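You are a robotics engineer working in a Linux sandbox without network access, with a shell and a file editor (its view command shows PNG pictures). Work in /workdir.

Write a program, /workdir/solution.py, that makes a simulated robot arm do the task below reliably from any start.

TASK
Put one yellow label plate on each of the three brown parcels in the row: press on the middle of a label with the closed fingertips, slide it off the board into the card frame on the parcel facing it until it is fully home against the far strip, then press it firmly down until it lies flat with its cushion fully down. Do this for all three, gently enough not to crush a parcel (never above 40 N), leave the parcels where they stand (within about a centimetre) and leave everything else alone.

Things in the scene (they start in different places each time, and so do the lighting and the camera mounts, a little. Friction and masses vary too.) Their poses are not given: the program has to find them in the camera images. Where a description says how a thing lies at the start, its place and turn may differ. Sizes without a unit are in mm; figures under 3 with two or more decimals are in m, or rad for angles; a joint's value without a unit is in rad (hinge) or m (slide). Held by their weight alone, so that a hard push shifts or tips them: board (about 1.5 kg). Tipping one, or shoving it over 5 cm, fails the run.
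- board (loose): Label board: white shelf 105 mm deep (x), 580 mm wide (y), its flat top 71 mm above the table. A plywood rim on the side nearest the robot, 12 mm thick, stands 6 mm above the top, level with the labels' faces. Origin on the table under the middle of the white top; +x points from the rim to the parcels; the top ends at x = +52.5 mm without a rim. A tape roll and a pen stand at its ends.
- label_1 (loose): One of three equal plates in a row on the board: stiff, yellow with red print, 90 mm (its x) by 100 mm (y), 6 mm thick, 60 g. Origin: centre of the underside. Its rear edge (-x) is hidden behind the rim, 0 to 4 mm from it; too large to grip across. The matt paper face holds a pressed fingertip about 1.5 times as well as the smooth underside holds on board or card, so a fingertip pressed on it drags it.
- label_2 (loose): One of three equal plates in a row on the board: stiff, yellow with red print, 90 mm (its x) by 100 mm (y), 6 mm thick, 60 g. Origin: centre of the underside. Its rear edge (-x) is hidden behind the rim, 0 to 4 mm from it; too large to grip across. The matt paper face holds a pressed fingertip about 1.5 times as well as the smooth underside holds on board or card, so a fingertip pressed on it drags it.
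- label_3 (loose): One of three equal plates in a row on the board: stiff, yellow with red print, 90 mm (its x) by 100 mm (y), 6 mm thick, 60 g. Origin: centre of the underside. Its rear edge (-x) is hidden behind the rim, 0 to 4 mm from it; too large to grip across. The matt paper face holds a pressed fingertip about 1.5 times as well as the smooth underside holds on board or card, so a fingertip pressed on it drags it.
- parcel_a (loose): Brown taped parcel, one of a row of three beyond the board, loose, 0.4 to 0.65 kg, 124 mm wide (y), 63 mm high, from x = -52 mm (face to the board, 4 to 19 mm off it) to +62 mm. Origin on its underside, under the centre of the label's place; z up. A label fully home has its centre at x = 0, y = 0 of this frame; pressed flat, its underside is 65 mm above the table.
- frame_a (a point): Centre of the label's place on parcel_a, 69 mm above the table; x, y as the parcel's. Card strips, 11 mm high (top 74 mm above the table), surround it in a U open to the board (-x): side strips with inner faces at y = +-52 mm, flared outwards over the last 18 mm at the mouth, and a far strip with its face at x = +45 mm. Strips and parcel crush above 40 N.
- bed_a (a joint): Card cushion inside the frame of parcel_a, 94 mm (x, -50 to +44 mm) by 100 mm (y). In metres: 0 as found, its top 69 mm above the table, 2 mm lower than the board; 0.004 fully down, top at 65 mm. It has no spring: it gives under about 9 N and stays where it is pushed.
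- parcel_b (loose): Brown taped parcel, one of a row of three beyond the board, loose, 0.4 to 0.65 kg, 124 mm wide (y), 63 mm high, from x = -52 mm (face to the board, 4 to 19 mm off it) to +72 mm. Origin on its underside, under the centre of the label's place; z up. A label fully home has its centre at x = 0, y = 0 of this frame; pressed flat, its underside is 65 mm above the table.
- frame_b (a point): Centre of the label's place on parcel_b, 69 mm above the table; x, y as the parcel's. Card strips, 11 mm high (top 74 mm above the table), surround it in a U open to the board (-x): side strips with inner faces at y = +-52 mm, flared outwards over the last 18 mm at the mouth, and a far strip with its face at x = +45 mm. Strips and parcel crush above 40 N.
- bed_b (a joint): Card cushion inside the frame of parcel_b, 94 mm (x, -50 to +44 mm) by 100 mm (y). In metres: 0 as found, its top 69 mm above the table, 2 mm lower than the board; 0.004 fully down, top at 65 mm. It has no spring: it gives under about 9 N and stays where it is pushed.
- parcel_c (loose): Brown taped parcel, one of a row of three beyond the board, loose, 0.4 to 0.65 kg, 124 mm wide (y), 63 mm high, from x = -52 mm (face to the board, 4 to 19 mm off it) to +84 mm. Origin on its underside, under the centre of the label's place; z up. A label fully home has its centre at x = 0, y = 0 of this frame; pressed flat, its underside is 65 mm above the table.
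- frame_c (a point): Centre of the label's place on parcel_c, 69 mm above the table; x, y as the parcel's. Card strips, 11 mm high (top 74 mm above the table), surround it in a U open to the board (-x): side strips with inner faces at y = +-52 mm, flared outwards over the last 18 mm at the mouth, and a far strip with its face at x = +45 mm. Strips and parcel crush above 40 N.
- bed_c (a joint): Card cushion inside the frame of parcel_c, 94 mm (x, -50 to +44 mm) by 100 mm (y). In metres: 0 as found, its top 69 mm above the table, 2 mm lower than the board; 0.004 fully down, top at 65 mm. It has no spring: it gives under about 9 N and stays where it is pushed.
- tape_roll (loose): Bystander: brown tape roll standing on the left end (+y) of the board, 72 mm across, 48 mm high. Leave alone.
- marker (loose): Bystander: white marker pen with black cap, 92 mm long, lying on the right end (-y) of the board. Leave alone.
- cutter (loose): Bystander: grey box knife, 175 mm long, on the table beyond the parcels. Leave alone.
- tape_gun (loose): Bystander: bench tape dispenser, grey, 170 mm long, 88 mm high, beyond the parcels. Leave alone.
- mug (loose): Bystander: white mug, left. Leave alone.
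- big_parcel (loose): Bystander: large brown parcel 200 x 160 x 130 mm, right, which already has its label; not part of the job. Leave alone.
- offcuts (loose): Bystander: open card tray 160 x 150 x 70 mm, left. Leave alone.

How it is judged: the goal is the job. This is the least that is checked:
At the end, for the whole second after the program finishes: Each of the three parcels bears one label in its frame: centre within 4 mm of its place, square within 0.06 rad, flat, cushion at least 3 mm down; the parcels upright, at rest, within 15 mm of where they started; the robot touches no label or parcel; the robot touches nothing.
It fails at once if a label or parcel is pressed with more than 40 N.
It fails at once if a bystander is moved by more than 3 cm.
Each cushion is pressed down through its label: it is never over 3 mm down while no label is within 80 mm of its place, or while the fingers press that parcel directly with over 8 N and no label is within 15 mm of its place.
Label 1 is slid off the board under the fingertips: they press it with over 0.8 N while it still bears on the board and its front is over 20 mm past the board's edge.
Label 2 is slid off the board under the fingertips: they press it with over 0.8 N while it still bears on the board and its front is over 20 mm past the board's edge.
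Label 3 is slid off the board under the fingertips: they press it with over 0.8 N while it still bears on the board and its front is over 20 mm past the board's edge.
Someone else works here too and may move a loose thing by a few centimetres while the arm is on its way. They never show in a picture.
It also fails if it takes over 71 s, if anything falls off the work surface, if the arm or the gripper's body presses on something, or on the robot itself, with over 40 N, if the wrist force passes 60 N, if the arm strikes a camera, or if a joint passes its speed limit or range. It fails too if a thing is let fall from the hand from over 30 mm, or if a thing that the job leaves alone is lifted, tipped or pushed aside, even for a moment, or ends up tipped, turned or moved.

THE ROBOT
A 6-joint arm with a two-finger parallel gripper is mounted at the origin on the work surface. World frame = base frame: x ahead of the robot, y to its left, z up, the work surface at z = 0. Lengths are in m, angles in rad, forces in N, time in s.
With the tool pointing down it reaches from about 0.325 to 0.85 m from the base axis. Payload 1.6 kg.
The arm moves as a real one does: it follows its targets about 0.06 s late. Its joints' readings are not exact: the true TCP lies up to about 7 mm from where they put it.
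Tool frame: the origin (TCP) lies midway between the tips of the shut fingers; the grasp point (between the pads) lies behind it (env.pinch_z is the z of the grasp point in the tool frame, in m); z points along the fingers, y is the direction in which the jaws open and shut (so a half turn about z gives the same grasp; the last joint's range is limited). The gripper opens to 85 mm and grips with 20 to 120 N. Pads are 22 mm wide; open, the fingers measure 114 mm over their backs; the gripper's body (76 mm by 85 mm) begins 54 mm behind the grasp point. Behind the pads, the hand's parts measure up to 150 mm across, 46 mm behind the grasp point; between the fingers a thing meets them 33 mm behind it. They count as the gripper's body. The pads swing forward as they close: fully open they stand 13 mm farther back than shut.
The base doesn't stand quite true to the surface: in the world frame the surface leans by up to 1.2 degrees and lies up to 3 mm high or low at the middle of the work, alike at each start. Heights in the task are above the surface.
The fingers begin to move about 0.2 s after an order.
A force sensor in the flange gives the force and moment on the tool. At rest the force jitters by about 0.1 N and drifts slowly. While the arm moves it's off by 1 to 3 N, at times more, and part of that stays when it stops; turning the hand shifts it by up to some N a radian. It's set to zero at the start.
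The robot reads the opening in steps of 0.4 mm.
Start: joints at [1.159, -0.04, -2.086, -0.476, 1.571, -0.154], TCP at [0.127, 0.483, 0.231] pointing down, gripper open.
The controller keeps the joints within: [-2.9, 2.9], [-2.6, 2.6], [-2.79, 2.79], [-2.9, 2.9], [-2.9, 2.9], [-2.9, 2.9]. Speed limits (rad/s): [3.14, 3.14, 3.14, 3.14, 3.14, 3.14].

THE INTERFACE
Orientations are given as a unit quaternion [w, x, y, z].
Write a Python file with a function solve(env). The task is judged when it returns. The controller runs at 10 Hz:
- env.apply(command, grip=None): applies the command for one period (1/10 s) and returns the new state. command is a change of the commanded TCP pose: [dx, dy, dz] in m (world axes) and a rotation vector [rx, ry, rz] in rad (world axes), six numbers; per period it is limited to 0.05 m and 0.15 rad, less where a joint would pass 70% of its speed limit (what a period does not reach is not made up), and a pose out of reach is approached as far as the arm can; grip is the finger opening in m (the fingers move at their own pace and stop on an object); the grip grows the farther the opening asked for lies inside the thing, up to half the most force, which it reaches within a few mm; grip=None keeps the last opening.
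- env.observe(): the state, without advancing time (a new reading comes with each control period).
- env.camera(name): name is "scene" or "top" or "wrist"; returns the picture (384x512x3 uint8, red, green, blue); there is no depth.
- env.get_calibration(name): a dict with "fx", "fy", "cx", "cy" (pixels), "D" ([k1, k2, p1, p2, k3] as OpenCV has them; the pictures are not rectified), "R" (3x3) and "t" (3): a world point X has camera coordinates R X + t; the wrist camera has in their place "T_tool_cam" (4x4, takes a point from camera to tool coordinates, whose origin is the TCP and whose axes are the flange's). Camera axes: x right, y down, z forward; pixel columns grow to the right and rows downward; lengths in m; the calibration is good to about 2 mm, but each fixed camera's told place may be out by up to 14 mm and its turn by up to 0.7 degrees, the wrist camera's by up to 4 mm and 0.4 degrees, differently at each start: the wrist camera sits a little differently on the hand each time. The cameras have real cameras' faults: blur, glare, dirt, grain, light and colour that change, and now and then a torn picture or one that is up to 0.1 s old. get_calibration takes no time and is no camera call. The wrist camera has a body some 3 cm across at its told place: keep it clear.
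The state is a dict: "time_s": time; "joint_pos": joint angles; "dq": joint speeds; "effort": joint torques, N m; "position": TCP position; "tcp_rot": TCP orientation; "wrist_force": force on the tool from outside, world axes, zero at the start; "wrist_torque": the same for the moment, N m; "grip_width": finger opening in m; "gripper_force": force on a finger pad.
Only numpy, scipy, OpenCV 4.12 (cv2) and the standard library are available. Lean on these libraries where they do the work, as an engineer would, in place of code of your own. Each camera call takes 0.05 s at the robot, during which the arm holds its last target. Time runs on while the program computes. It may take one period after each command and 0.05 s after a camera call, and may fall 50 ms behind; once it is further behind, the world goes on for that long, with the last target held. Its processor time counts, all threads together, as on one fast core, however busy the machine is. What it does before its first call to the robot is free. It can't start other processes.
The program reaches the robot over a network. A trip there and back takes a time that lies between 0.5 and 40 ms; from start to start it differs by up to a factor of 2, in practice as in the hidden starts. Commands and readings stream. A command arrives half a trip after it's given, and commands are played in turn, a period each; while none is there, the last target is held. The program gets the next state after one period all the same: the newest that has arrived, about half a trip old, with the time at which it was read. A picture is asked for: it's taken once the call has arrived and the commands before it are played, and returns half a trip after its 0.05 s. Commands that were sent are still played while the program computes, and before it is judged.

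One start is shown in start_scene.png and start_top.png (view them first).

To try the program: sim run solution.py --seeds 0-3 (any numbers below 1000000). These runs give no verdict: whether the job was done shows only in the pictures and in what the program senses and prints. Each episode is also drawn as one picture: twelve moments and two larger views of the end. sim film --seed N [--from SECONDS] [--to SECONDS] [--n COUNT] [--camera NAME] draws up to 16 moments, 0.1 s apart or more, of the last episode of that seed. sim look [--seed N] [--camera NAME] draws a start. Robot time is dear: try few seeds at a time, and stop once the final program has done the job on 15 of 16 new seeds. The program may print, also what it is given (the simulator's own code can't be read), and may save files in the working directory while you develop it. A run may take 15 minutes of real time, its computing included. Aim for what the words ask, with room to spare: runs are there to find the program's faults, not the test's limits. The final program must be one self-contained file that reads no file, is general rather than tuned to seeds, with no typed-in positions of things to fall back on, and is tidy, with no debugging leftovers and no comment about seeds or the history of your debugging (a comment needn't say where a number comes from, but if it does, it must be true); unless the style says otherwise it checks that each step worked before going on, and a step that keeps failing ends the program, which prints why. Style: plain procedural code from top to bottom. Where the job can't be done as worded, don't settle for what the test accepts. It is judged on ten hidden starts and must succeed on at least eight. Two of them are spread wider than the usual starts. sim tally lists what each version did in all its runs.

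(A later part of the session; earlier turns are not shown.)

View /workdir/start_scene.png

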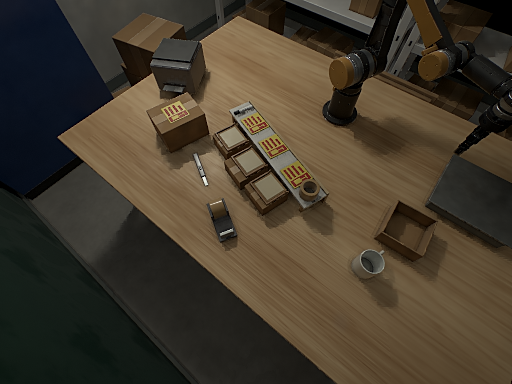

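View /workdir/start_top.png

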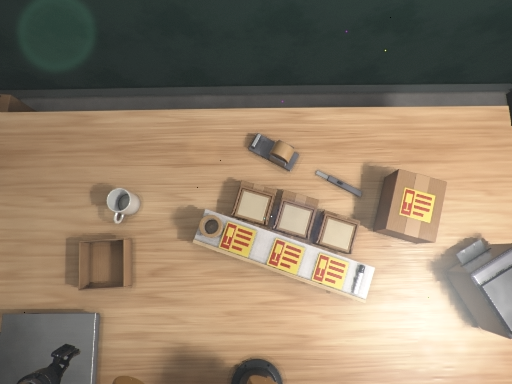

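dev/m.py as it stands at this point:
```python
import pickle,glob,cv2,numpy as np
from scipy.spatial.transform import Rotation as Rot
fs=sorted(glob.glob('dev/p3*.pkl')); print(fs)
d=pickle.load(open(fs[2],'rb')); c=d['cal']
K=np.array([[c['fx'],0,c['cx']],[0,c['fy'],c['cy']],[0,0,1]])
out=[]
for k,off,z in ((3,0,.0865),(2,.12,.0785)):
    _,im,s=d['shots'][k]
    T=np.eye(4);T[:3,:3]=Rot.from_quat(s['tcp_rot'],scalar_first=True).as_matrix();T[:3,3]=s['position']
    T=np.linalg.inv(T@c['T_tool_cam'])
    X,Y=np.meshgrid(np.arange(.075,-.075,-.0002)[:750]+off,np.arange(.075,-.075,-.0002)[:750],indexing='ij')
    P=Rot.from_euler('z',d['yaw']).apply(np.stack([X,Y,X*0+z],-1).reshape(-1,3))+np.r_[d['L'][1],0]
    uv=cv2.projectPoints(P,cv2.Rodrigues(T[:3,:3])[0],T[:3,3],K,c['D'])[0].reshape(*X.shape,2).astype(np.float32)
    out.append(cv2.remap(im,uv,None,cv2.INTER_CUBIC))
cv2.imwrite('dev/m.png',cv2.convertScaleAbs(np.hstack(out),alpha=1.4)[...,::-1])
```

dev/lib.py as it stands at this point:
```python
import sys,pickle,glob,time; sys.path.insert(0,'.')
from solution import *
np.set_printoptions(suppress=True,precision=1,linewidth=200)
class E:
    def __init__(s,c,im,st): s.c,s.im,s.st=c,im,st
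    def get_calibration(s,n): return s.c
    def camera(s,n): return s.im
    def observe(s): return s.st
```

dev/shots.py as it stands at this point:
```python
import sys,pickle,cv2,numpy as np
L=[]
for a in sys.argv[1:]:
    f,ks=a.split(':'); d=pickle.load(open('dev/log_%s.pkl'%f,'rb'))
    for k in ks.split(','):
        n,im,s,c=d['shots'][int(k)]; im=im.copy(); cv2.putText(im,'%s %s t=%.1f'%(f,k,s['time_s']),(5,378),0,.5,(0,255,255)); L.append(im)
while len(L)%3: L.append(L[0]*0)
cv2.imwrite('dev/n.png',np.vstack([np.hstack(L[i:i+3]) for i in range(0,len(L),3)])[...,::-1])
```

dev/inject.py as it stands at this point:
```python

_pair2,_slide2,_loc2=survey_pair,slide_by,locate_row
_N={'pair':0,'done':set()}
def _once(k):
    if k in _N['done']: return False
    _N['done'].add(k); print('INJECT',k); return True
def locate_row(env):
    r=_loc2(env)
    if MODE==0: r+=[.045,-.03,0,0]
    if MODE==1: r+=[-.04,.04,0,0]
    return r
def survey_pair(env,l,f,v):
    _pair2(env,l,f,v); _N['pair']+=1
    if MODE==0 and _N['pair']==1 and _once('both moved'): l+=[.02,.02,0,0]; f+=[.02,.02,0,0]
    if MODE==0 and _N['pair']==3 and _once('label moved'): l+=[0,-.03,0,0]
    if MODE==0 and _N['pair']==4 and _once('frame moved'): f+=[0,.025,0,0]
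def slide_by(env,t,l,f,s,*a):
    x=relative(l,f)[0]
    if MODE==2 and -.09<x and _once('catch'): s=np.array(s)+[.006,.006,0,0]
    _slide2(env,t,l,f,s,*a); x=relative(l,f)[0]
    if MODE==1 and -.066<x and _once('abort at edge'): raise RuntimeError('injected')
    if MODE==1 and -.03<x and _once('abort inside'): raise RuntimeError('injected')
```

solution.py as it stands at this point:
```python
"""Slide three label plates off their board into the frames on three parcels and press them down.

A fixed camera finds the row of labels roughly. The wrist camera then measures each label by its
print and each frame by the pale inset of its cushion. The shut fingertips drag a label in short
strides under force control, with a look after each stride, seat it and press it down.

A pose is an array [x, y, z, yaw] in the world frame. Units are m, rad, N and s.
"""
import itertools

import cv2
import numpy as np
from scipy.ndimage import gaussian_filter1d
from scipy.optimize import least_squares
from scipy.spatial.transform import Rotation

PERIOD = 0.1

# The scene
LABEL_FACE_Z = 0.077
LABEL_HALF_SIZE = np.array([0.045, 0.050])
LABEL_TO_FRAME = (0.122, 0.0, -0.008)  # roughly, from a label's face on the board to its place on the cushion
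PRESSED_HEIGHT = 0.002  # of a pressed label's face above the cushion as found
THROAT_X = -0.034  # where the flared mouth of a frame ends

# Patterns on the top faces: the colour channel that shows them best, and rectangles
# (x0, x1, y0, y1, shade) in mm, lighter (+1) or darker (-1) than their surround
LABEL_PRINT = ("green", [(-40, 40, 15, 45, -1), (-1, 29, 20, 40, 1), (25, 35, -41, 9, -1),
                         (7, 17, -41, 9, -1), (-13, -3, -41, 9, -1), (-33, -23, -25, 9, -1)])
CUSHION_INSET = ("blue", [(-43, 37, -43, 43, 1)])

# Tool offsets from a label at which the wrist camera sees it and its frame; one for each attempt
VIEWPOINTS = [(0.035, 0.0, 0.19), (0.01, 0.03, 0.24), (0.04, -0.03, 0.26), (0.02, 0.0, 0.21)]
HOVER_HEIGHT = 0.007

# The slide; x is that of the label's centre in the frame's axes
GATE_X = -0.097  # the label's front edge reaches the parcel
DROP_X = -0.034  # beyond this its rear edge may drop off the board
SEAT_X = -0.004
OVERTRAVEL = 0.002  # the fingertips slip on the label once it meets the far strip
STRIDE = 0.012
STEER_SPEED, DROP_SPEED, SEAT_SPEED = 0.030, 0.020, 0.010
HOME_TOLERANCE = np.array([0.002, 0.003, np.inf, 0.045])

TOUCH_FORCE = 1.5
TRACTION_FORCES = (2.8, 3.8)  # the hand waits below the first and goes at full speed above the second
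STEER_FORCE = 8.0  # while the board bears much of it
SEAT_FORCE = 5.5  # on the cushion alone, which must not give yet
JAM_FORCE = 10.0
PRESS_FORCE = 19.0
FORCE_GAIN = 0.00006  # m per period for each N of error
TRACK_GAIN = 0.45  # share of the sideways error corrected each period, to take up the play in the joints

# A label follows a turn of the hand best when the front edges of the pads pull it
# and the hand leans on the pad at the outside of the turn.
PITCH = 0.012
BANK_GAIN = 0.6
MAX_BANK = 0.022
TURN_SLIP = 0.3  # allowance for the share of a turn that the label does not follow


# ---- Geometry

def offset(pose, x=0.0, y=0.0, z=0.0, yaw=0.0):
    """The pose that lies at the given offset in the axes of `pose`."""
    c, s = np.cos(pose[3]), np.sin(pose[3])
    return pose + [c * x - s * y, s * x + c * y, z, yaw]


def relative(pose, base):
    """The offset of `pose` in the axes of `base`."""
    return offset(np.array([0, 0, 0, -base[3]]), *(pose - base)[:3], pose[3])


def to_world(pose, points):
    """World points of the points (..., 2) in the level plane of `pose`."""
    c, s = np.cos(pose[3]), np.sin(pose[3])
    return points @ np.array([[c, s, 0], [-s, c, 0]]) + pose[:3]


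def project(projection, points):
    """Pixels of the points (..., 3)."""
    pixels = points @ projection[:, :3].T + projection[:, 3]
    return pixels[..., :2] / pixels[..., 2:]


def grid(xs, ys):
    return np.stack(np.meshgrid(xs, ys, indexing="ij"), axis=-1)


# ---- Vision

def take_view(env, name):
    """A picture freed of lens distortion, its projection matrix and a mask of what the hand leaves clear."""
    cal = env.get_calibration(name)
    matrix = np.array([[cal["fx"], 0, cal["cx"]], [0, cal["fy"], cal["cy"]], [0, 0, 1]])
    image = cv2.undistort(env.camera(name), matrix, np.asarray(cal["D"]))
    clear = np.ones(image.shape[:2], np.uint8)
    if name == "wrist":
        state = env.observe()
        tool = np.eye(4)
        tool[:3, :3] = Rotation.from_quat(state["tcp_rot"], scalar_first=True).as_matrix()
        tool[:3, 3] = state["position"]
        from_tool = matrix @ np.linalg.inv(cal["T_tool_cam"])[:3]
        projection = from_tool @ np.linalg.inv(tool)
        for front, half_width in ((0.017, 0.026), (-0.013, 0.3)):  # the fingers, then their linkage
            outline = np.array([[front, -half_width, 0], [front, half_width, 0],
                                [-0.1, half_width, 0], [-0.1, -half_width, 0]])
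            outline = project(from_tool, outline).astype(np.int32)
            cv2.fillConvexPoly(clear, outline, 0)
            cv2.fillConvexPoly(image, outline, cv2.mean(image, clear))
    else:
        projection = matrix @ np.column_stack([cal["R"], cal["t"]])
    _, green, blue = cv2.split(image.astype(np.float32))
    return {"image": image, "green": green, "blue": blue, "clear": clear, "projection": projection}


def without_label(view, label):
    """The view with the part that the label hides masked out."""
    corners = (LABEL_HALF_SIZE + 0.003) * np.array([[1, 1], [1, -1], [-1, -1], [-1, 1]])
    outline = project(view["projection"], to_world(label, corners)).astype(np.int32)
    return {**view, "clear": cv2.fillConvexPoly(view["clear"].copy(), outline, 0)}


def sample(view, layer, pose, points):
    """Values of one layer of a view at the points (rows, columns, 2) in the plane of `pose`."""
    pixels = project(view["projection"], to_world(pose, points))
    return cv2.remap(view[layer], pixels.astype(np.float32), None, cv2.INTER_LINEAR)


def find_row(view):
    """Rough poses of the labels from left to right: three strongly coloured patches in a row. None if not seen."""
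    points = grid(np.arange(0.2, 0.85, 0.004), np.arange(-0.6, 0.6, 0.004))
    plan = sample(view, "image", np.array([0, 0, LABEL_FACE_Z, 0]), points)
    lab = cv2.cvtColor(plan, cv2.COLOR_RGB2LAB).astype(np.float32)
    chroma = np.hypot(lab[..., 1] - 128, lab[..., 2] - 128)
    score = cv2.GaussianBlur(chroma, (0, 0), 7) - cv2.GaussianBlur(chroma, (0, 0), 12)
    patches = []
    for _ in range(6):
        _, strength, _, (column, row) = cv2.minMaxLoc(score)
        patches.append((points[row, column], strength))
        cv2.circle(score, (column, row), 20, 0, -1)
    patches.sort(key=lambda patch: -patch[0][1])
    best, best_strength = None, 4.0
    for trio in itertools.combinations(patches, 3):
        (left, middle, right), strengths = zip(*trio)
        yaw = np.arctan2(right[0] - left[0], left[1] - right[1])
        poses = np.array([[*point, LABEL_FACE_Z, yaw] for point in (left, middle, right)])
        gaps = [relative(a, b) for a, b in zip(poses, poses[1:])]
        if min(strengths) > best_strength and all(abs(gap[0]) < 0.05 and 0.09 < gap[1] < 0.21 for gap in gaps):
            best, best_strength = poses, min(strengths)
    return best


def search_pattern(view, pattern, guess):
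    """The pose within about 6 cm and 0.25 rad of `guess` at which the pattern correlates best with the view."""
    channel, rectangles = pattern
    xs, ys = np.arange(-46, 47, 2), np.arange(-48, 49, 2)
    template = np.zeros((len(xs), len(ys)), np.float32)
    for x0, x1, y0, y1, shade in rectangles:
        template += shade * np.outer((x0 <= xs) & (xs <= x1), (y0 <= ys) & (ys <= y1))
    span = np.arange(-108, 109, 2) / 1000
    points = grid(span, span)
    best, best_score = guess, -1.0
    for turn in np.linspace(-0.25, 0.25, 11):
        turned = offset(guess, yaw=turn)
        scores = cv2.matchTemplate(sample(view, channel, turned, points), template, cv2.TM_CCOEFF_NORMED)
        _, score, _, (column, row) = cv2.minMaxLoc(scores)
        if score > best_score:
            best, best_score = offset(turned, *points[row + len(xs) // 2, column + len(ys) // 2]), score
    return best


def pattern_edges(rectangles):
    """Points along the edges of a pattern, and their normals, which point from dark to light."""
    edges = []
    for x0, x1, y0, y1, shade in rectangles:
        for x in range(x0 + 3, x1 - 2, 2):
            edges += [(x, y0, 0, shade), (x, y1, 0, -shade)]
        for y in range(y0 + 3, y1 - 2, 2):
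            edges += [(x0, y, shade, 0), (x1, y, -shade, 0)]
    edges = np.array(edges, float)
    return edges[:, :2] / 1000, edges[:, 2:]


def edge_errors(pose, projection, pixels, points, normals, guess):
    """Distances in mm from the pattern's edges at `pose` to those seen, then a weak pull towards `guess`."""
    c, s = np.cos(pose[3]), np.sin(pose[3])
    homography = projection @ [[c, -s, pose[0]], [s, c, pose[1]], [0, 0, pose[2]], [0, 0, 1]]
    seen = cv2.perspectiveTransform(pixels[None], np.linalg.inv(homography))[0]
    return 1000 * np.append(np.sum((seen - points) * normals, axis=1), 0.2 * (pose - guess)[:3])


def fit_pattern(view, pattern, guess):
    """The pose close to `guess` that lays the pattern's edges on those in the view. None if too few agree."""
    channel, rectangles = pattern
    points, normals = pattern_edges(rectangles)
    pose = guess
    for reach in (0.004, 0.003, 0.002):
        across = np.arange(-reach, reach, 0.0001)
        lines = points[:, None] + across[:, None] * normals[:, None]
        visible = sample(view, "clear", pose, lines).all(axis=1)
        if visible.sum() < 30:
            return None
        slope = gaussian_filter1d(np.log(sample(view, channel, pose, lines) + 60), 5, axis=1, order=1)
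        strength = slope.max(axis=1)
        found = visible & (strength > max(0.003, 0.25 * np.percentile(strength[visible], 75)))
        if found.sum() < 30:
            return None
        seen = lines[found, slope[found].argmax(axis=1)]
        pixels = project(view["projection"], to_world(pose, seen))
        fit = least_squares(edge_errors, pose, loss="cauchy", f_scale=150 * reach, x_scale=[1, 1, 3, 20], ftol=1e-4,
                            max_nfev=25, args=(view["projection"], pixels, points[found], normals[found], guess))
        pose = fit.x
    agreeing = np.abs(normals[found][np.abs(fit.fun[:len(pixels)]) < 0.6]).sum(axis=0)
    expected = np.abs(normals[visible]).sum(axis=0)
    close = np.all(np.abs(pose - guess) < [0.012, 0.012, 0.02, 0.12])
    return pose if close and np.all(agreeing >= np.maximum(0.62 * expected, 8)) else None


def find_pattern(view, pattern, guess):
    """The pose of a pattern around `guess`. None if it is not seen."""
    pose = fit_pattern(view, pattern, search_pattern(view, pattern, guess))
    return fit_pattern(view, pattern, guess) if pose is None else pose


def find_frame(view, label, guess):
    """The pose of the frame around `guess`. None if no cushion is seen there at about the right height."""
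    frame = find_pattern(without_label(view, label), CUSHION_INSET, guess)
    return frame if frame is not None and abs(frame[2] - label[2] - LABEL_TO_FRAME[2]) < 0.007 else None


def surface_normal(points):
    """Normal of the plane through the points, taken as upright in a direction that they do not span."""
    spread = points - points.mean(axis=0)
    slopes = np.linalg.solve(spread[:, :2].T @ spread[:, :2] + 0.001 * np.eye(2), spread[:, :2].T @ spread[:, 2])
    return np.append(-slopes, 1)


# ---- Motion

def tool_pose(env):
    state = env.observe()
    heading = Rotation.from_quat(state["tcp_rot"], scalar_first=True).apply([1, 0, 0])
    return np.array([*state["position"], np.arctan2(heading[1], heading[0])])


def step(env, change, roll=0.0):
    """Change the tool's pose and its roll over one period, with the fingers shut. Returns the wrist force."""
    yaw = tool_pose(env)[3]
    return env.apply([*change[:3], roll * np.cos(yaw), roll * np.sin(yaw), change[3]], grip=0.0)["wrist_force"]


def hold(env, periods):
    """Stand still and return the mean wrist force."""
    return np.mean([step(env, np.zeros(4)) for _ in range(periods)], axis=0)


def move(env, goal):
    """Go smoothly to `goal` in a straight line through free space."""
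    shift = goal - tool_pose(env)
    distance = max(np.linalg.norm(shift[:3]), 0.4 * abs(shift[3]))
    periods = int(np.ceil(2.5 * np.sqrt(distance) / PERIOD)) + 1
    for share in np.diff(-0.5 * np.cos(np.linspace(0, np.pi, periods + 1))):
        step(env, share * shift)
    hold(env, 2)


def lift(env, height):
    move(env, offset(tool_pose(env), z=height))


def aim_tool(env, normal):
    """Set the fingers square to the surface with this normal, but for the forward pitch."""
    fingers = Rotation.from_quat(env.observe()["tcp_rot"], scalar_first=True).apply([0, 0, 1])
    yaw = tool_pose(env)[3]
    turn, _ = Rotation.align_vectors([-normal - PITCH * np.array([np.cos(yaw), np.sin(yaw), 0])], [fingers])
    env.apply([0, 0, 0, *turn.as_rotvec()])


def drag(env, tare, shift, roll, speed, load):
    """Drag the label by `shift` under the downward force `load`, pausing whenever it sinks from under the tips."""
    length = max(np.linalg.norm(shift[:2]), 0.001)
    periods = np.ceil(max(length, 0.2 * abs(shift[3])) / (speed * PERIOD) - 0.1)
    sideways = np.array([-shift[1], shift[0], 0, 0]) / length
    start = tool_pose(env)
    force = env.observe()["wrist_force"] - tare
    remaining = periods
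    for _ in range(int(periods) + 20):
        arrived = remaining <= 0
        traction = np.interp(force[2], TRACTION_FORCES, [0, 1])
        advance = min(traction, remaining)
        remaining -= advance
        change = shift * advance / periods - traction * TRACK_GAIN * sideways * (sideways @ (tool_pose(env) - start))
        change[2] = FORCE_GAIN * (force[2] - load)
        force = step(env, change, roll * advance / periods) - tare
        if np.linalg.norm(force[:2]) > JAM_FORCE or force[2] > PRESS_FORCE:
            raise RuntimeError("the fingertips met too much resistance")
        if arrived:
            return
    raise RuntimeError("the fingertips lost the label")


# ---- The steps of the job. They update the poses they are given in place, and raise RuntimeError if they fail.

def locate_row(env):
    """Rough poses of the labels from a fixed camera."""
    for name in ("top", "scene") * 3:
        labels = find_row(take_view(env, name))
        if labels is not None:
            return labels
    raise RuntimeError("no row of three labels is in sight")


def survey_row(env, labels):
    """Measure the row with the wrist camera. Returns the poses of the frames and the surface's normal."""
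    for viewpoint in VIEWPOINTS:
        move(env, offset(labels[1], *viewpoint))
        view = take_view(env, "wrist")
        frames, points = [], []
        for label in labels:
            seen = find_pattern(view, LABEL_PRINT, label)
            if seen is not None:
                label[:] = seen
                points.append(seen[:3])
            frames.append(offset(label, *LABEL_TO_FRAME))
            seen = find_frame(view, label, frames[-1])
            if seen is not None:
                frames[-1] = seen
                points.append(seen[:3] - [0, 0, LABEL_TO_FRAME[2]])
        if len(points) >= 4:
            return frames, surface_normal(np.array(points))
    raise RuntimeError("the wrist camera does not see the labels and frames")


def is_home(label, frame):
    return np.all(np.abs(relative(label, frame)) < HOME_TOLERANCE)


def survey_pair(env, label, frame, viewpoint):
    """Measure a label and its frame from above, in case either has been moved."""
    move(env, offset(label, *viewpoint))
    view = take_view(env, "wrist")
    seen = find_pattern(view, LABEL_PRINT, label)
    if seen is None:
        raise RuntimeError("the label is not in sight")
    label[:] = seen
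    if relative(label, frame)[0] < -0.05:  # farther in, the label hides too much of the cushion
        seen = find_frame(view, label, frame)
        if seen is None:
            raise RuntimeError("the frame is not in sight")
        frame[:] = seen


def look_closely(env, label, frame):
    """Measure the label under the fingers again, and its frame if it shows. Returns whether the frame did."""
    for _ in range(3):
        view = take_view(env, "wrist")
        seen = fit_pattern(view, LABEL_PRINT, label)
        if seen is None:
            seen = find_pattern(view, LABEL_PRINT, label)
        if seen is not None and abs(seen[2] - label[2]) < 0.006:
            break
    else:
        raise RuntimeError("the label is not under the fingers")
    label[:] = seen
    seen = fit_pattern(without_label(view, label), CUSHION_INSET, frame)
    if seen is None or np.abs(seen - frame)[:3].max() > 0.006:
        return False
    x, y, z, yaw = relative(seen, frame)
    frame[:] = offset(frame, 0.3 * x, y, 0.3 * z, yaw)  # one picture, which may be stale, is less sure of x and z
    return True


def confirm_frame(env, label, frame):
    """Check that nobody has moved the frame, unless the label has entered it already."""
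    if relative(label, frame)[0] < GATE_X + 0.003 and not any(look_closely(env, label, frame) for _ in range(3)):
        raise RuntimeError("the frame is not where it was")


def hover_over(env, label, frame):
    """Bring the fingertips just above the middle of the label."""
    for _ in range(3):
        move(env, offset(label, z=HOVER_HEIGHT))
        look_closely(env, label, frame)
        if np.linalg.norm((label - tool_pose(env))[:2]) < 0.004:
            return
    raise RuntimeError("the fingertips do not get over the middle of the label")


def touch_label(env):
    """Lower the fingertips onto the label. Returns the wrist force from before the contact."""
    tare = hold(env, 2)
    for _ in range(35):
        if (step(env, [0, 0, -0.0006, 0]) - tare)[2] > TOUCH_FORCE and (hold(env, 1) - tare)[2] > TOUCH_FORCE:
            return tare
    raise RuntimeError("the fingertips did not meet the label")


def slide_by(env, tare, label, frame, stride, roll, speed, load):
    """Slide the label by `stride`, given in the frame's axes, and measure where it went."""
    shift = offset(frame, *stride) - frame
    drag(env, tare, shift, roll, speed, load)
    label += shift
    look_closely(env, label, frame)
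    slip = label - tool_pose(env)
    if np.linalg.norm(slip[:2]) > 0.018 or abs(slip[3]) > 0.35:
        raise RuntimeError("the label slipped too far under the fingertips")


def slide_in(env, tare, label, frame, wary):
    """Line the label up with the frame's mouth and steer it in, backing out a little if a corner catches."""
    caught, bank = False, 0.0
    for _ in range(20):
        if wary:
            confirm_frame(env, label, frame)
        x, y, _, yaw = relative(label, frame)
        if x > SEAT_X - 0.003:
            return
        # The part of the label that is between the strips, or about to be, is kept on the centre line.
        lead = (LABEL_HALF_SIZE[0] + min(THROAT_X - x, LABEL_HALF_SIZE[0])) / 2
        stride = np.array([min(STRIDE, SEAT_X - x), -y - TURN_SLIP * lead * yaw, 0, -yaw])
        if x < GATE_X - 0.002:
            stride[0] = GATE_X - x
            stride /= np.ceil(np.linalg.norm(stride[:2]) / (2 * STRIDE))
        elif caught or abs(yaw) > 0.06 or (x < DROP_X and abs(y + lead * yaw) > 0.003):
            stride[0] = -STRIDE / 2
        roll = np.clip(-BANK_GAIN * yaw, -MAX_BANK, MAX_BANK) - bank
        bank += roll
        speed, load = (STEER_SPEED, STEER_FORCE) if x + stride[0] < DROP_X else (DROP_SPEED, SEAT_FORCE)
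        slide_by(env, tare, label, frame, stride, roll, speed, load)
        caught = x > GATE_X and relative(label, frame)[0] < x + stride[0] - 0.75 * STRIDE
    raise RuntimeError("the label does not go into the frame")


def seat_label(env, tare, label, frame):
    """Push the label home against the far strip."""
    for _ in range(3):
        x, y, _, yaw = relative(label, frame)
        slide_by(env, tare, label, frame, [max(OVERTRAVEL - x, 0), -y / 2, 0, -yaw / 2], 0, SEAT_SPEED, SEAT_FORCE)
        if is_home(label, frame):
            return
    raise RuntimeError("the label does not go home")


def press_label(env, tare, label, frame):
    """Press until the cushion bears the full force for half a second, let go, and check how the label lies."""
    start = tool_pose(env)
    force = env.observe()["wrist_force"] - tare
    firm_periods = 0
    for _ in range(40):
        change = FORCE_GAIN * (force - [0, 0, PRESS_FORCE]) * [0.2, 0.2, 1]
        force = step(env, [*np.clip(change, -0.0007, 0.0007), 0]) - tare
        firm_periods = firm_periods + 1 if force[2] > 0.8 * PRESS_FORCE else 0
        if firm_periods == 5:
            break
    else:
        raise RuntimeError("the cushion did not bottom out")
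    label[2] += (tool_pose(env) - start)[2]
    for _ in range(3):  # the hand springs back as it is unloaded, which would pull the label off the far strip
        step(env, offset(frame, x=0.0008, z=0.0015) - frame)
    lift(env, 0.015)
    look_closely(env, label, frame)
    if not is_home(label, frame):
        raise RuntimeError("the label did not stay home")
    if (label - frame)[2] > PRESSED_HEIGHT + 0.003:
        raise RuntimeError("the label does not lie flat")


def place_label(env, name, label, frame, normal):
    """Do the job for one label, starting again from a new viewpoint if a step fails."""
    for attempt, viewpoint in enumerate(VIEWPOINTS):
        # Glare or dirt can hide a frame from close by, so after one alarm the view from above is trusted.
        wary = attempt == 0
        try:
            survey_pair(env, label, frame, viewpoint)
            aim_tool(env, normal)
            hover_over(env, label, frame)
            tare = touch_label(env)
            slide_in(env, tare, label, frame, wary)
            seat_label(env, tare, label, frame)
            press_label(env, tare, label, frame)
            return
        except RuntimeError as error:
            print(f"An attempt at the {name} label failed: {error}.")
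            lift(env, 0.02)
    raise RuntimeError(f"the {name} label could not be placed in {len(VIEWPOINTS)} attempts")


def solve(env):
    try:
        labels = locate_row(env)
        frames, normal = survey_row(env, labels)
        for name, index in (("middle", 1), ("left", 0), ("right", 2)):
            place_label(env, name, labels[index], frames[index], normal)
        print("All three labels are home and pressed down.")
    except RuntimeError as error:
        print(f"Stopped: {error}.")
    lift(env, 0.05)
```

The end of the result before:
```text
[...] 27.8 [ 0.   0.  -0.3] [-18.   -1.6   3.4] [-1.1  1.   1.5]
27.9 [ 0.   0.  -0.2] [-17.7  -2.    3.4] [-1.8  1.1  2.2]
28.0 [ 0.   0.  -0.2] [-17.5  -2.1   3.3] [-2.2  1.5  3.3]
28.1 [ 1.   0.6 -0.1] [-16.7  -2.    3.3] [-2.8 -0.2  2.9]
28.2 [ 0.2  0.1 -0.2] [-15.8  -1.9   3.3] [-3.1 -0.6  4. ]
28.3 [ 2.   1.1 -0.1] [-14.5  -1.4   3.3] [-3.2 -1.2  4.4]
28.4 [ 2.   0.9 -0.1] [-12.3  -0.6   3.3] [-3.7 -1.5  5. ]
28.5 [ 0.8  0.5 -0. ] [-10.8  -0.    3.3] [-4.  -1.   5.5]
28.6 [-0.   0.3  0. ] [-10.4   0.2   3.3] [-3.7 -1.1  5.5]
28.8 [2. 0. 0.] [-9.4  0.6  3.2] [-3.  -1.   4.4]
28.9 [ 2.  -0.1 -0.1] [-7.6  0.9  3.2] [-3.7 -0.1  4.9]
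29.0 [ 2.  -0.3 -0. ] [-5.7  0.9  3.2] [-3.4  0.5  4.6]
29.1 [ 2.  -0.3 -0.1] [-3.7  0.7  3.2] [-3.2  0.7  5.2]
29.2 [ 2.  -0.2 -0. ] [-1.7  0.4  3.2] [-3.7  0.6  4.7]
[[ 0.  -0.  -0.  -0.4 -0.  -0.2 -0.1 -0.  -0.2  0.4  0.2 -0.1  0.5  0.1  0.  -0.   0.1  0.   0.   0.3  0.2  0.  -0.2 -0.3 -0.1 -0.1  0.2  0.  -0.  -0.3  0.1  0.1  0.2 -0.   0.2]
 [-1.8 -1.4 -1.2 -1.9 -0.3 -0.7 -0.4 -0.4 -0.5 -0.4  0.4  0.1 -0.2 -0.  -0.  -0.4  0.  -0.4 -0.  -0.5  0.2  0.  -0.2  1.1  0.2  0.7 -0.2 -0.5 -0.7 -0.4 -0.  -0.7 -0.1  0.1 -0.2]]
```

```bash
cd /workdir; python3 - <<'E'
s=open('solution.py').read()
def rep(a,b):
    global s
    assert s.count(a)==1,a
    s=s.replace(a,b)
rep("(2.8, 3.8)","(4.2, 5.2)"); rep("SEAT_FORCE = 5.5","SEAT_FORCE = 6.7")
rep("    if relative(label, frame)[0] < -0.05:  # farther in, the label hides too much of the cushion\n","    if not has_entered(label, frame):\n")
rep("if relative(label, frame)[0] < GATE_X + 0.003 and not any","if not has_entered(label, frame) and not any")
rep("def is_home(",'''def has_entered(label, frame):
    """Whether the label's front edge is in the frame, where it hides part of the cushion."""
    return relative(label, frame)[0] > GATE_X + 0.003


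def is_home(''')
rep('''    label[:] = seen
    if not has_entered(label, frame):
''','''    entered = has_entered(label, frame) and has_entered(seen, frame)
    label[:] = seen
    if not entered:
''')
open('solution.py','w').write(s)
E
grep -n "def survey_pair" -A62 solution.py
```

```text
345:def survey_pair(env, label, frame, viewpoint):
346-    """Measure a label and its frame from above, in case either has been moved."""
347-    move(env, offset(label, *viewpoint))
348-    view = take_view(env, "wrist")
349-    seen = find_pattern(view, LABEL_PRINT, label)
350-    if seen is None:
351-        raise RuntimeError("the label is not in sight")
352-    entered = has_entered(label, frame) and has_entered(seen, frame)
353-    label[:] = seen
354-    if not entered:
355-        seen = find_frame(view, label, frame)
356-        if seen is None:
357-            raise RuntimeError("the frame is not in sight")
358-        frame[:] = seen
359-
360-
361-def look_closely(env, label, frame):
362-    """Measure the label under the fingers again, and its frame if it shows. Returns whether the frame did."""
363-    for _ in range(3):
364-        view = take_view(env, "wrist")
365-        seen = fit_pattern(view, LABEL_PRINT, label)
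366-        if seen is None:
367-            seen = find_pattern(view, LABEL_PRINT, label)
368-        if seen is not None and abs(seen[2] - label[2]) < 0.006:
369-            break
370-    else:
371-        raise RuntimeError("the label is not under the fingers")
372-    label[:] = seen
373-    seen = fit_pattern(without_label(view, label), CUSHION_INSET, frame)
374-    if seen is None or np.abs(seen - frame)[:3].max() > 0.006:
375-        return False
376-    x, y, z, yaw = relative(seen, frame)
377-    frame[:] = offset(frame, 0.3 * x, y, 0.3 * z, yaw)  # one picture, which may be stale, is less sure of x and z
378-    return True
379-
380-
381-def confirm_frame(env, label, frame):
382-    """Check that nobody has moved the frame, unless the label has entered it already."""
383-    if not has_entered(label, frame) and not any(look_closely(env, label, frame) for _ in range(3)):
384-        raise RuntimeError("the frame is not where it was")
385-
386-
387-def hover_over(env, label, frame):
388-    """Bring the fingertips just above the middle of the label."""
389-    for _ in range(3):
390-        move(env, offset(label, z=HOVER_HEIGHT))
391-        look_closely(env, label, frame)
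392-        if np.linalg.norm((label - tool_pose(env))[:2]) < 0.004:
393-            return
394-    raise RuntimeError("the fingertips do not get over the middle of the label")
395-
396-
397-def touch_label(env):
398-    """Lower the fingertips onto the label. Returns the wrist force from before the contact."""
399-    tare = hold(env, 2)
400-    for _ in range(35):
401-        if (step(env, [0, 0, -0.0006, 0]) - tare)[2] > TOUCH_FORCE and (hold(env, 1) - tare)[2] > TOUCH_FORCE:
402-            return tare
403-    raise RuntimeError("the fingertips did not meet the label")
404-
405-
406-def slide_by(env, tare, label, frame, stride, roll, speed, load):
407-    """Slide the label by `stride`, given in the frame's axes, and measure where it went."""
```

```bash
cd /workdir; python3 - <<'E'
s=open('solution.py').read()
def rep(a,b):
    global s
    assert s.count(a)==1,a
    s=s.replace(a,b)
rep('''    entered = has_entered(label, frame) and has_entered(seen, frame)
    label[:] = seen
    if not entered:
        seen = find_frame(view, label, frame)
        if seen is None:
            raise RuntimeError("the frame is not in sight")
        frame[:] = seen
''','''    if not (has_entered(label, frame) and has_entered(seen, frame)):
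        seen_frame = find_frame(view, seen, frame)
        if seen_frame is None:
            raise RuntimeError("the frame is not in sight")
        frame[:] = seen_frame
    label[:] = seen
''')
a=s.index("def confirm_frame"); b=s.index("def touch_label")
s=s[:a]+'''def confirm_frame(env, label, frame):
    """Check that nobody has moved the frame."""
    if not any(look_closely(env, label.copy(), frame) for _ in range(3)):
        raise RuntimeError("the frame is not where it was")


def hover_over(env, label, frame):
    """Bring the fingertips just above the middle of the label, and check that it is still there."""
    move(env, offset(label, z=HOVER_HEIGHT))
    seen = label.copy()
    look_closely(env, seen, frame)
    if np.linalg.norm((seen - tool_pose(env))[:2]) > 0.006:
        raise RuntimeError("the label is not where it was")
    label[:] = seen


'''+s[b:]
rep("        if wary:\n","        if wary and not has_entered(label, frame):\n")
open('solution.py','w').write(s)
E
sed -i 's/l+=\[.02,.02,0,0\]; f+=\[.02,.02,0,0\]/l+=[-.032,0,0,0]; f+=[-.032,0,0,0]/; s/==4 and _once/==5 and _once/' dev/inject.py
for m in 0 1 2; do (cat solution.py; echo "VERBOSE=0;MODE=$m"; cat dev/tail.py dev/inject.py) > dev/inj$m.py; sim run dev/inj$m.py --seeds $((11+m)) ; done
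```

```text
seed 11: ran (31.18 s, 0.17 s of it while the program computed)
  peaks (forces smoothed over 0.04 s; joint_speed as a share of its limit): {'wrist_N': 12.92, 'joint_speed': 0.38}
  printed:
    normal 6 [-0.3 23.9]
    row [489.2 -41.1  83.5 168.6] corr [-40.1  28.3 -43.8  40.9 -40.2  48.8]
    pair t=3.9 [-124.2    6.3    9.5   -0.8] moved [ 0.6 -0.8] [-0. -1.]
    INJECT both moved
    An attempt at the middle label failed: the label is not where it was.
    pair t=7.7 [-103.7    6.8    8.2   -3.4] moved [31.4 -4.9] [10.9 -4.9]
    An attempt at the middle label failed: the label does not go home.
    pair t=20.5 [ 2.3 -0.4  4.2 -2.7] moved [-1.3 -1.1] [0. 0.]
    INJECT label moved
    An attempt at the middle label failed: the label is not where it was.
    pair t=24.4 [ 2.7 -0.1  5.2 -2.9] moved [ 5.4 29.9] [0. 0.]
    An attempt at the middle label failed: the label does not go home.
    Stopped: the middle label could not be placed in 4 attempts.
    /workdir/dev/log_86430.pkl shots 27 looks 19
seed 11 drawn, picture: /workdir/pics/film_43_11.png
1 run
seed 12: ran (64.03 s, 0.27 s of it while the program computed)
  peaks (forces smoothed over 0.04 s; joint_speed as a share of its limit): {'wrist_N': 20.78, 'joint_speed': 0.29}
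  printed:
    normal 4 [-6.6 10.8]
    row [483.8  93.1  86.9 -88.8] corr [ 42.6 -46.6  43.8 -42.9  44.9 -47.1]
    pair t=3.6 [-122.3    7.7    8.2  -47. ] moved [-0.  -0.3] [-0.2 -0.3]
    INJECT abort at edge
    An attempt at the middle label failed: injected.
    pair t=12.6 [-61.1   1.8   7.9  -0.4] moved [-0.3  1.1] [0. 0.]
    INJECT abort inside
    An attempt at the middle label failed: injected.
    pair t=20.6 [-26.1   0.5   7.1   8.2] moved [-0.6  0.7] [0. 0.]
      END [-0.1  0.1  1.9 -1.1] seatx -0.1 travel 4.1 maxy 1.2 maxyaw 8 slip [-4.7  1.3  6. ] frame [-0.   0.1  0.9] looks 5
    pair t=31.6 [-119.4   -4.4    6.3  -46.8] moved [-0.2 -0.3] [-3.1  9.7]
      END [-0.5  0.3  1.4 -2.6] seatx -0.2 travel 4.2 maxy 0.7 maxyaw 9 slip [-12.8  -0.1  17. ] frame [-0.1 -1.   0.3] looks 15
    pair t=47.7 [-121.1  -14.7    7.7   23.2] moved [-0.2 -0.9] [-0.7 10.6]
      END [-0.3 -0.   1.6  0.1] seatx -0.2 travel 4.1 maxy 0.2 maxyaw 2 slip [-5.4 -0.8 -3.7] frame [-0.  -0.8 -0.6] looks 16
    All three labels are home and pressed down.
    /workdir/dev/log_91424.pkl shots 57 looks 49
seed 12 drawn, picture: /workdir/pics/film_44_12.png
1 run
seed 13: ran (56.78 s, 0.25 s of it while the program computed)
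  peaks (forces smoothed over 0.04 s; joint_speed as a share of its limit): {'wrist_N': 22.36, 'joint_speed': 0.34}
  printed:
    normal 6 [-4.6 24.6]
    row [ 536.9    9.1   87.  -320.3] corr [-12.5 -12.2 -11.1 -10.9  -8.1  -8. ]
    pair t=3.4 [-119.2    6.5    5.3    6.1] moved [-0.2 -0.1] [-0.  -0.2]
    INJECT catch
    An attempt at the middle label failed: the label slipped too far under the fingertips.
    pair t=15.8 [-15.4  -0.8   2.5   4.6] moved [ 0.5 -0.6] [0. 0.]
      END [-0.5 -0.   1.3  1.2] seatx -0.3 travel 3.7 maxy 0.6 maxyaw 2 slip [-2.1  0.4 -2.8] frame [0. 0. 0.] looks 4
    pair t=24.8 [-123.9   -6.4    8.6   -9.7] moved [ 0.9 -0.4] [ 0.4 -0.8]
      END [-0.4 -0.2  1.9 -0.9] seatx -0.1 travel 4.2 maxy 0.3 maxyaw 3 slip [-2.1  0.6  8.2] frame [-1.4  0.5  0.1] looks 16
    pair t=40.5 [-122.2   15.     6.   -28.4] moved [-0.  -0.3] [-0.3 -1.8]
      END [-0.2 -0.2  1.4  0.2] seatx -0.3 travel 4.1 maxy 1.6 maxyaw 4 slip [-2.9 -0.  17.6] frame [-1.   0.1 -0.5] looks 16
    All three labels are home and pressed down.
    /workdir/dev/log_03943.pkl shots 55 looks 48
seed 13 drawn, picture: /workdir/pics/film_45_13.png
1 run
```

```bash
cd /workdir; cat > dev/t4.py <<'E'
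from lib import *
for f,k,a,b in (('03943',0,10.5,14.2),('91424',3,39.5,43.6)):
  d=pickle.load(open('dev/log_%s.pkl'%f,'rb')); i0,tare,fr=d['notes'][k]; out=[]
  for c,s in d['log']:
    if a<s['time_s']<b: out.append((s['time_s'],relative(np.r_[c[:3],0],np.r_[0,0,0,fr[3]])[:3]*1e3,c[3:]*1e3,relative(np.r_[s['position'],0],fr)[:3]*1e3,relative(np.r_[s['wrist_force']-tare,0],np.r_[0,0,0,fr[3]])[:3]))
  out+=[(e[0],'      LOOK',*e[1:]) for e in d['looks'] if a-2<e[0]<b]
  for o in sorted(out,key=lambda o:o[0]): print('%.2f'%o[0],*o[1:])
E
python3 dev/t4.py; python3 dev/shots.py 03943:11,12,13,14,15,16
```

View /workdir/dev/n.png

```text
9.35       LOOK [-72.1   2.6   7.2  -9.7] [-4.7 -3.   2.6 -7.4] [-0.7  0.4 -0.5 -2.1] False 8
9.90       LOOK [-62.8   1.9   7.2 -17.7] [ -5.8  -3.4   2.6 -28.7] [-0.7  0.2 -0.7 -4.1] True 9
10.45       LOOK [-50.8  -0.4   6.6  -6.3] [ -5.7  -3.5   2.3 -35.5] [-0.8  0.4 -0.8 -5. ] True 10
10.55 [ 3.   0.1 -0. ] [-1.6  0.5  1.6] [-44.5   4.1   3.5] [-4.2 -0.6  7.6]
10.65 [ 3.  0. -0.] [-1.6  0.5  1.6] [-41.5   4.3   3.4] [-3.7 -0.1  6.8]
10.75 [ 3.  -0.  -0.1] [-1.6  0.5  1.6] [-38.5   4.4   3.3] [-3.6  0.2  6.4]
10.85 [ 3.  -0.  -0.1] [-1.6  0.5  1.6] [-35.5   4.4   3.2] [-3.5  0.6  6.6]
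10.95 [ 0.  -0.1 -0.1] [-0.  0.  0.] [-34.1   4.4   3.2] [-3.7  0.6  7.2]
11.00       LOOK [-38.9   0.1   6.5   2.1] [ -5.7  -3.5   2.4 -34. ] [-0.8  0.4 -0.9 -5.5] True 11
11.10 [ 2. -0.  0.] [-0.8  0.2 -0.3] [-33.1   4.4   3.2] [-3.9  0.4  6.8]
11.20 [ 2. -0.  0.] [-0.8  0.2 -0.3] [-31.1   4.3   3.1] [-3.4  0.3  6.2]
11.30 [ 2. -0. -0.] [-0.8  0.2 -0.3] [-29.1   4.3   3.1] [-3.8  0.7  6.9]
11.40 [ 2. -0.  0.] [-0.8  0.2 -0.3] [-27.1   4.2   3. ] [-3.6  0.3  6.2]
11.50 [ 2. -0. -0.] [-0.8  0.2 -0.3] [-25.1   4.2   3. ] [-4.1  0.3  5.8]
11.60 [ 2.  -0.  -0.1] [-0.8  0.2 -0.3] [-23.1   4.2   3. ] [-3.9  0.2  6.1]
11.70 [-0. -0. -0.] [-0.  0. -0.] [-22.2   4.2   2.9] [-3.7 -0.   6.2]
11.75       LOOK [-27.   -0.    6.3   2.7] [ -5.8  -3.5   2.4 -32.6] [-0.7  0.4 -1.  -6.6] True 12
11.85 [ 2. -0. -0.] [-0.1  0.  -0.5] [-21.1   4.2   2.9] [-3.8  0.2  6.2]
11.95 [ 2. -0. -0.] [-0.1  0.  -0.5] [-19.1   4.2   2.9] [-3.2  0.1  6.3]
12.05 [ 2. -0. -0.] [-0.1  0.  -0.5] [-17.1   4.2   2.8] [-3.5 -0.3  6. ]
12.15 [ 2. -0. -0.] [-0.1  0.  -0.5] [-15.1   4.1   2.8] [-4.2  0.1  6. ]
12.25 [ 2. -0. -0.] [-0.1  0.  -0.5] [-13.1   4.1   2.8] [-3.8  0.4  6.3]
12.35 [ 2. -0. -0.] [-0.1  0.  -0.5] [-11.2   4.    2.5] [-0.4  0.6  0. ]
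12.45 [ 0.   0.  -0.4] [-0.  0.  0.] [-10.3   3.4   1.9] [-2.7  1.3  2.9]
12.50       LOOK [-15.7  -0.4   5.4  -0. ] [ -6.5  -3.    2.5 -32.8] [-0.7  0.4 -1.  -6.6] False 13
12.60 [ 0.   0.  -0.3] [ 0. -0.  0.] [-9.6  2.4  1.9] [-1.4  1.9  2.2]
12.70 [ 0.   0.  -0.3] [ 0. -0.  0.] [-9.3  2.   1.9] [-1.9  2.2  3.7]
12.80 [ 0.   0.  -0.2] [ 0. -0.  0.] [-9.1  1.8  1.9] [-2.6  2.9  5.3]
12.90 [ 1.9  0.7 -0.1] [ 0.3 -0.1  0. ] [-7.8  1.6  1.8] [-4.   0.4  5.8]
13.00 [ 1.9  0.8 -0.1] [ 0.3 -0.1  0. ] [-5.7  1.8  1.8] [-3.9 -0.1  6.2]
13.10 [ 1.9  0.7 -0. ] [ 0.3 -0.1  0. ] [-3.7  2.2  1.8] [-4.  -0.9  6.3]
13.20 [ 1.9  0.6 -0. ] [ 0.3 -0.1  0. ] [-1.6  2.5  1.8] [-4.4 -0.9  6.3]
13.30 [ 1.9  0.5 -0. ] [ 0.3 -0.1  0. ] [0.4 2.8 1.8] [-4.3 -0.4  6.3]
13.40 [ 1.9  0.4 -0. ] [ 0.3 -0.1  0. ] [2.3 3.2 1.8] [-4.  -0.9  6.1]
13.50 [-0.   0.2 -0. ] [ 0. -0.  0.] [3.3 3.3 1.8] [-4.5 -0.5  6.4]
13.56       LOOK [-15.9  -0.2   5.3  -2.9] [-20.1  -2.5   2.5 -33.6] [-0.7  0.4 -1.  -6.6] False 14
13.66 [0.  0.  1.9] [ 0. -0.  0.] [3.3 3.3 1.8] [-1.3  0.2  5.1]
13.76 [0. 0. 5.] [ 0. -0.  0.] [2.1 2.4 2.8] [-0.2  0.2 -0.9]
13.86 [0.  0.  6.2] [ 0. -0.  0.] [2.6 2.  9.1] [-0.   1.3 -0.9]
13.96 [0. 0. 5.] [ 0. -0.  0.] [ 3.   2.8 16.1] [ 0.  -0.2 -0.4]
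14.06 [0.  0.  1.9] [ 0. -0.  0.] [ 3.1  3.6 20.2] [-0.7 -0.  -0.1]
14.16 [0. 0. 0.] [ 0. -0.  0.] [ 2.9  4.1 21.1] [-0.1  0.1 -0.8]
37.62       LOOK [-61.8  -0.1   7.8  -1.5] [ 0.1 -0.2  3.   3.2] [-0.2 -0.9 -0.5  1.4] True 30
38.17       LOOK [-49.6  -0.1   7.2  -4.8] [ 0.3 -0.3  2.7 -2.2] [-0.2 -0.9 -0.6  0.8] True 31
38.73       LOOK [-37.6   0.1   7.    1.3] [ 0.3 -0.3  2.8 -0.7] [-0.2 -0.9 -0.7  0.9] True 32
39.48       LOOK [-26.    0.1   6.8   5.7] [ 0.3 -0.3  2.8  4.2] [-0.1 -1.  -0.8  0.3] True 33
39.58 [ 2. -0. -0.] [-0.4  0.  -0.9] [-25.3  -0.6   3.2] [-2.9  0.1  5.5]
39.68 [ 2.  -0.  -0.1] [-0.4  0.  -0.9] [-23.3  -0.7   3.1] [-3.1  0.4  6.5]
39.78 [ 2. -0. -0.] [-0.4  0.  -0.9] [-21.3  -0.7   3.1] [-3.2  0.1  5.8]
39.88 [ 2.  -0.  -0.1] [-0.4  0.  -0.9] [-19.3  -0.7   3. ] [-3.2 -0.   5.6]
39.98 [ 2.  -0.  -0.1] [-0.4  0.  -0.9] [-17.3  -0.7   3. ] [-3.6  0.5  6.1]
40.08 [ 2. -0. -0.] [-0.4  0.  -0.9] [-15.3  -0.7   2.9] [-2.8  0.8  5.4]
40.18 [-0.  -0.  -0.1] [-0.  0. -0.] [-14.3  -0.7   2.8] [-2.6  0.8  5.7]
40.23       LOOK [-13.9   0.1   6.5   9.1] [ 0.3 -0.2  2.9 12.4] [-0.1 -1.  -0.8  0.3] False 34
40.33 [ 2.  -0.  -0.1] [-0.4  0.  -1.8] [-13.3  -0.7   2.7] [-2.2  0.6  4.1]
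40.43 [ 0.   0.  -0.2] [-0.  0. -0.] [-12.4  -1.8   1.9] [-0.2  0.3  0.5]
40.53 [ 0.   0.  -0.4] [-0.  0.  0.] [-11.8  -2.5   1.9] [-1.3  0.8  2.5]
40.63 [ 0.   0.  -0.3] [-0.  0.  0.] [-11.3  -3.1   1.9] [-1.7  1.8  3.6]
40.73 [ 0.   0.  -0.2] [-0.  0.  0.] [-11.   -3.5   1.9] [-2.1  2.4  4.4]
40.83 [ 0.3  0.2 -0.1] [-0.1  0.  -0.3] [-10.6  -3.7   1.9] [-3.3  2.1  5.7]
40.93 [ 2.   1.3 -0.1] [-0.4  0.  -1.8] [-8.9 -3.6  1.9] [-3.9 -0.   4.9]
41.03 [ 1.4  0.9 -0.1] [-0.3  0.  -1.3] [-6.9 -3.2  1.9] [-3.3 -0.4  5.9]
41.13 [ 2.  1. -0.] [-0.4  0.  -1.8] [-5.  -2.7  1.8] [-3.9 -0.9  5.9]
41.23 [ 2.   0.8 -0.1] [-0.4  0.  -1.8] [-2.8 -2.1  1.8] [-3.8 -0.9  6.3]
41.33 [ 0.3  0.6 -0. ] [-0.1  0.  -0.3] [-1.6 -1.7  1.8] [-3.3 -0.6  6.7]
41.43 [0.  0.4 0. ] [-0.  0.  0.] [-1.3 -1.7  1.8] [-2.8 -0.4  5.5]
41.48       LOOK [-12.3  -0.1   5.5   3.4] [-11.2   0.3   2.8  21.8] [-0.1 -1.  -0.8  0.3] False 35
41.58 [ 1.7  0.  -0.1] [ 0.7 -0.  -0.7] [-0.5 -1.4  1.8] [-3.4 -0.8  6. ]
41.68 [ 1.7 -0.1 -0. ] [ 0.7 -0.  -0.7] [ 1.  -0.9  1.8] [-3.2 -0.7  6.2]
41.78 [ 1.7 -0.3 -0. ] [ 0.7 -0.  -0.7] [ 2.4 -0.5  1.8] [-3.4 -0.6  6. ]
41.88 [ 1.7 -0.5 -0. ] [ 0.7 -0.  -0.7] [ 3.9 -0.3  1.7] [-3.4  0.5  5.9]
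41.98 [ 1.7 -0.5 -0. ] [ 0.7 -0.  -0.7] [ 5.6 -0.6  1.7] [-3.1  0.7  5.9]
42.08 [ 0.  -0.4 -0.1] [ 0. -0. -0.] [ 6.3 -0.8  1.7] [-3.6  1.7  5.5]
42.13       LOOK [-4.7  0.7  5.4 -0.5] [-11.2   0.4   2.9  20. ] [-0.1 -1.  -0.8  0.3] False 36
42.23 [ 1.  -0.1 -0.1] [ 0. -0.  0.] [ 6.8 -0.9  1.7] [-4.1  0.8  6.2]
42.33 [ 1. -0. -0.] [ 0. -0.  0.] [ 7.8 -1.1  1.7] [-4.2  0.5  6.8]
42.43 [1. 0. 0.] [ 0. -0.  0.] [ 8.8 -1.1  1.7] [-3.9  0.7  6.8]
42.53 [1. 0. 0.] [ 0. -0.  0.] [ 9.7 -1.2  1.7] [-4.2  0.4  6.3]
42.63 [ 1.  0. -0.] [ 0. -0.  0.] [10.7 -1.2  1.7] [-4.   0.1  6.4]
42.73 [ 1. -0. -0.] [ 0. -0.  0.] [11.6 -1.2  1.7] [-4.9 -0.3  7.4]
42.83 [ 1. -0.  0.] [ 0. -0.  0.] [12.5 -1.2  1.7] [-4.5  0.3  7. ]
42.93 [-0. -0.  0.] [ 0. -0.  0.] [12.9 -1.2  1.6] [-5.4  0.   7.1]
42.99       LOOK [-0.2  0.4  5.3 -1.8] [-13.2   0.3   2.9  18.5] [-0.1 -1.  -0.8  0.3] False 37
43.09 [-0.1  0.  -0.7] [ 0. -0.  0.] [12.9 -1.2  1.4] [-4.7  0.2  8.7]
43.19 [-0.1  0.  -0.6] [ 0. -0.  0.] [12.9 -1.2  0.9] [-5.   0.2  8.8]
43.29 [-0.1  0.  -0.6] [ 0. -0.  0.] [13.  -1.2  0.4] [-6.  -0.3  8.9]
43.39 [-0.1 -0.  -0.6] [ 0. -0.  0.] [13.1 -1.1  0. ] [-5.3 -0.8  8.9]
43.49 [-0.1 -0.  -0.6] [ 0. -0.  0.] [13.3 -1.1 -0.4] [-5.2 -0.9  8.8]
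43.59 [-0.1 -0.  -0.6] [ 0. -0.  0.] [13.5 -1.1 -0.8] [-5.  -0.8  9.2]
```

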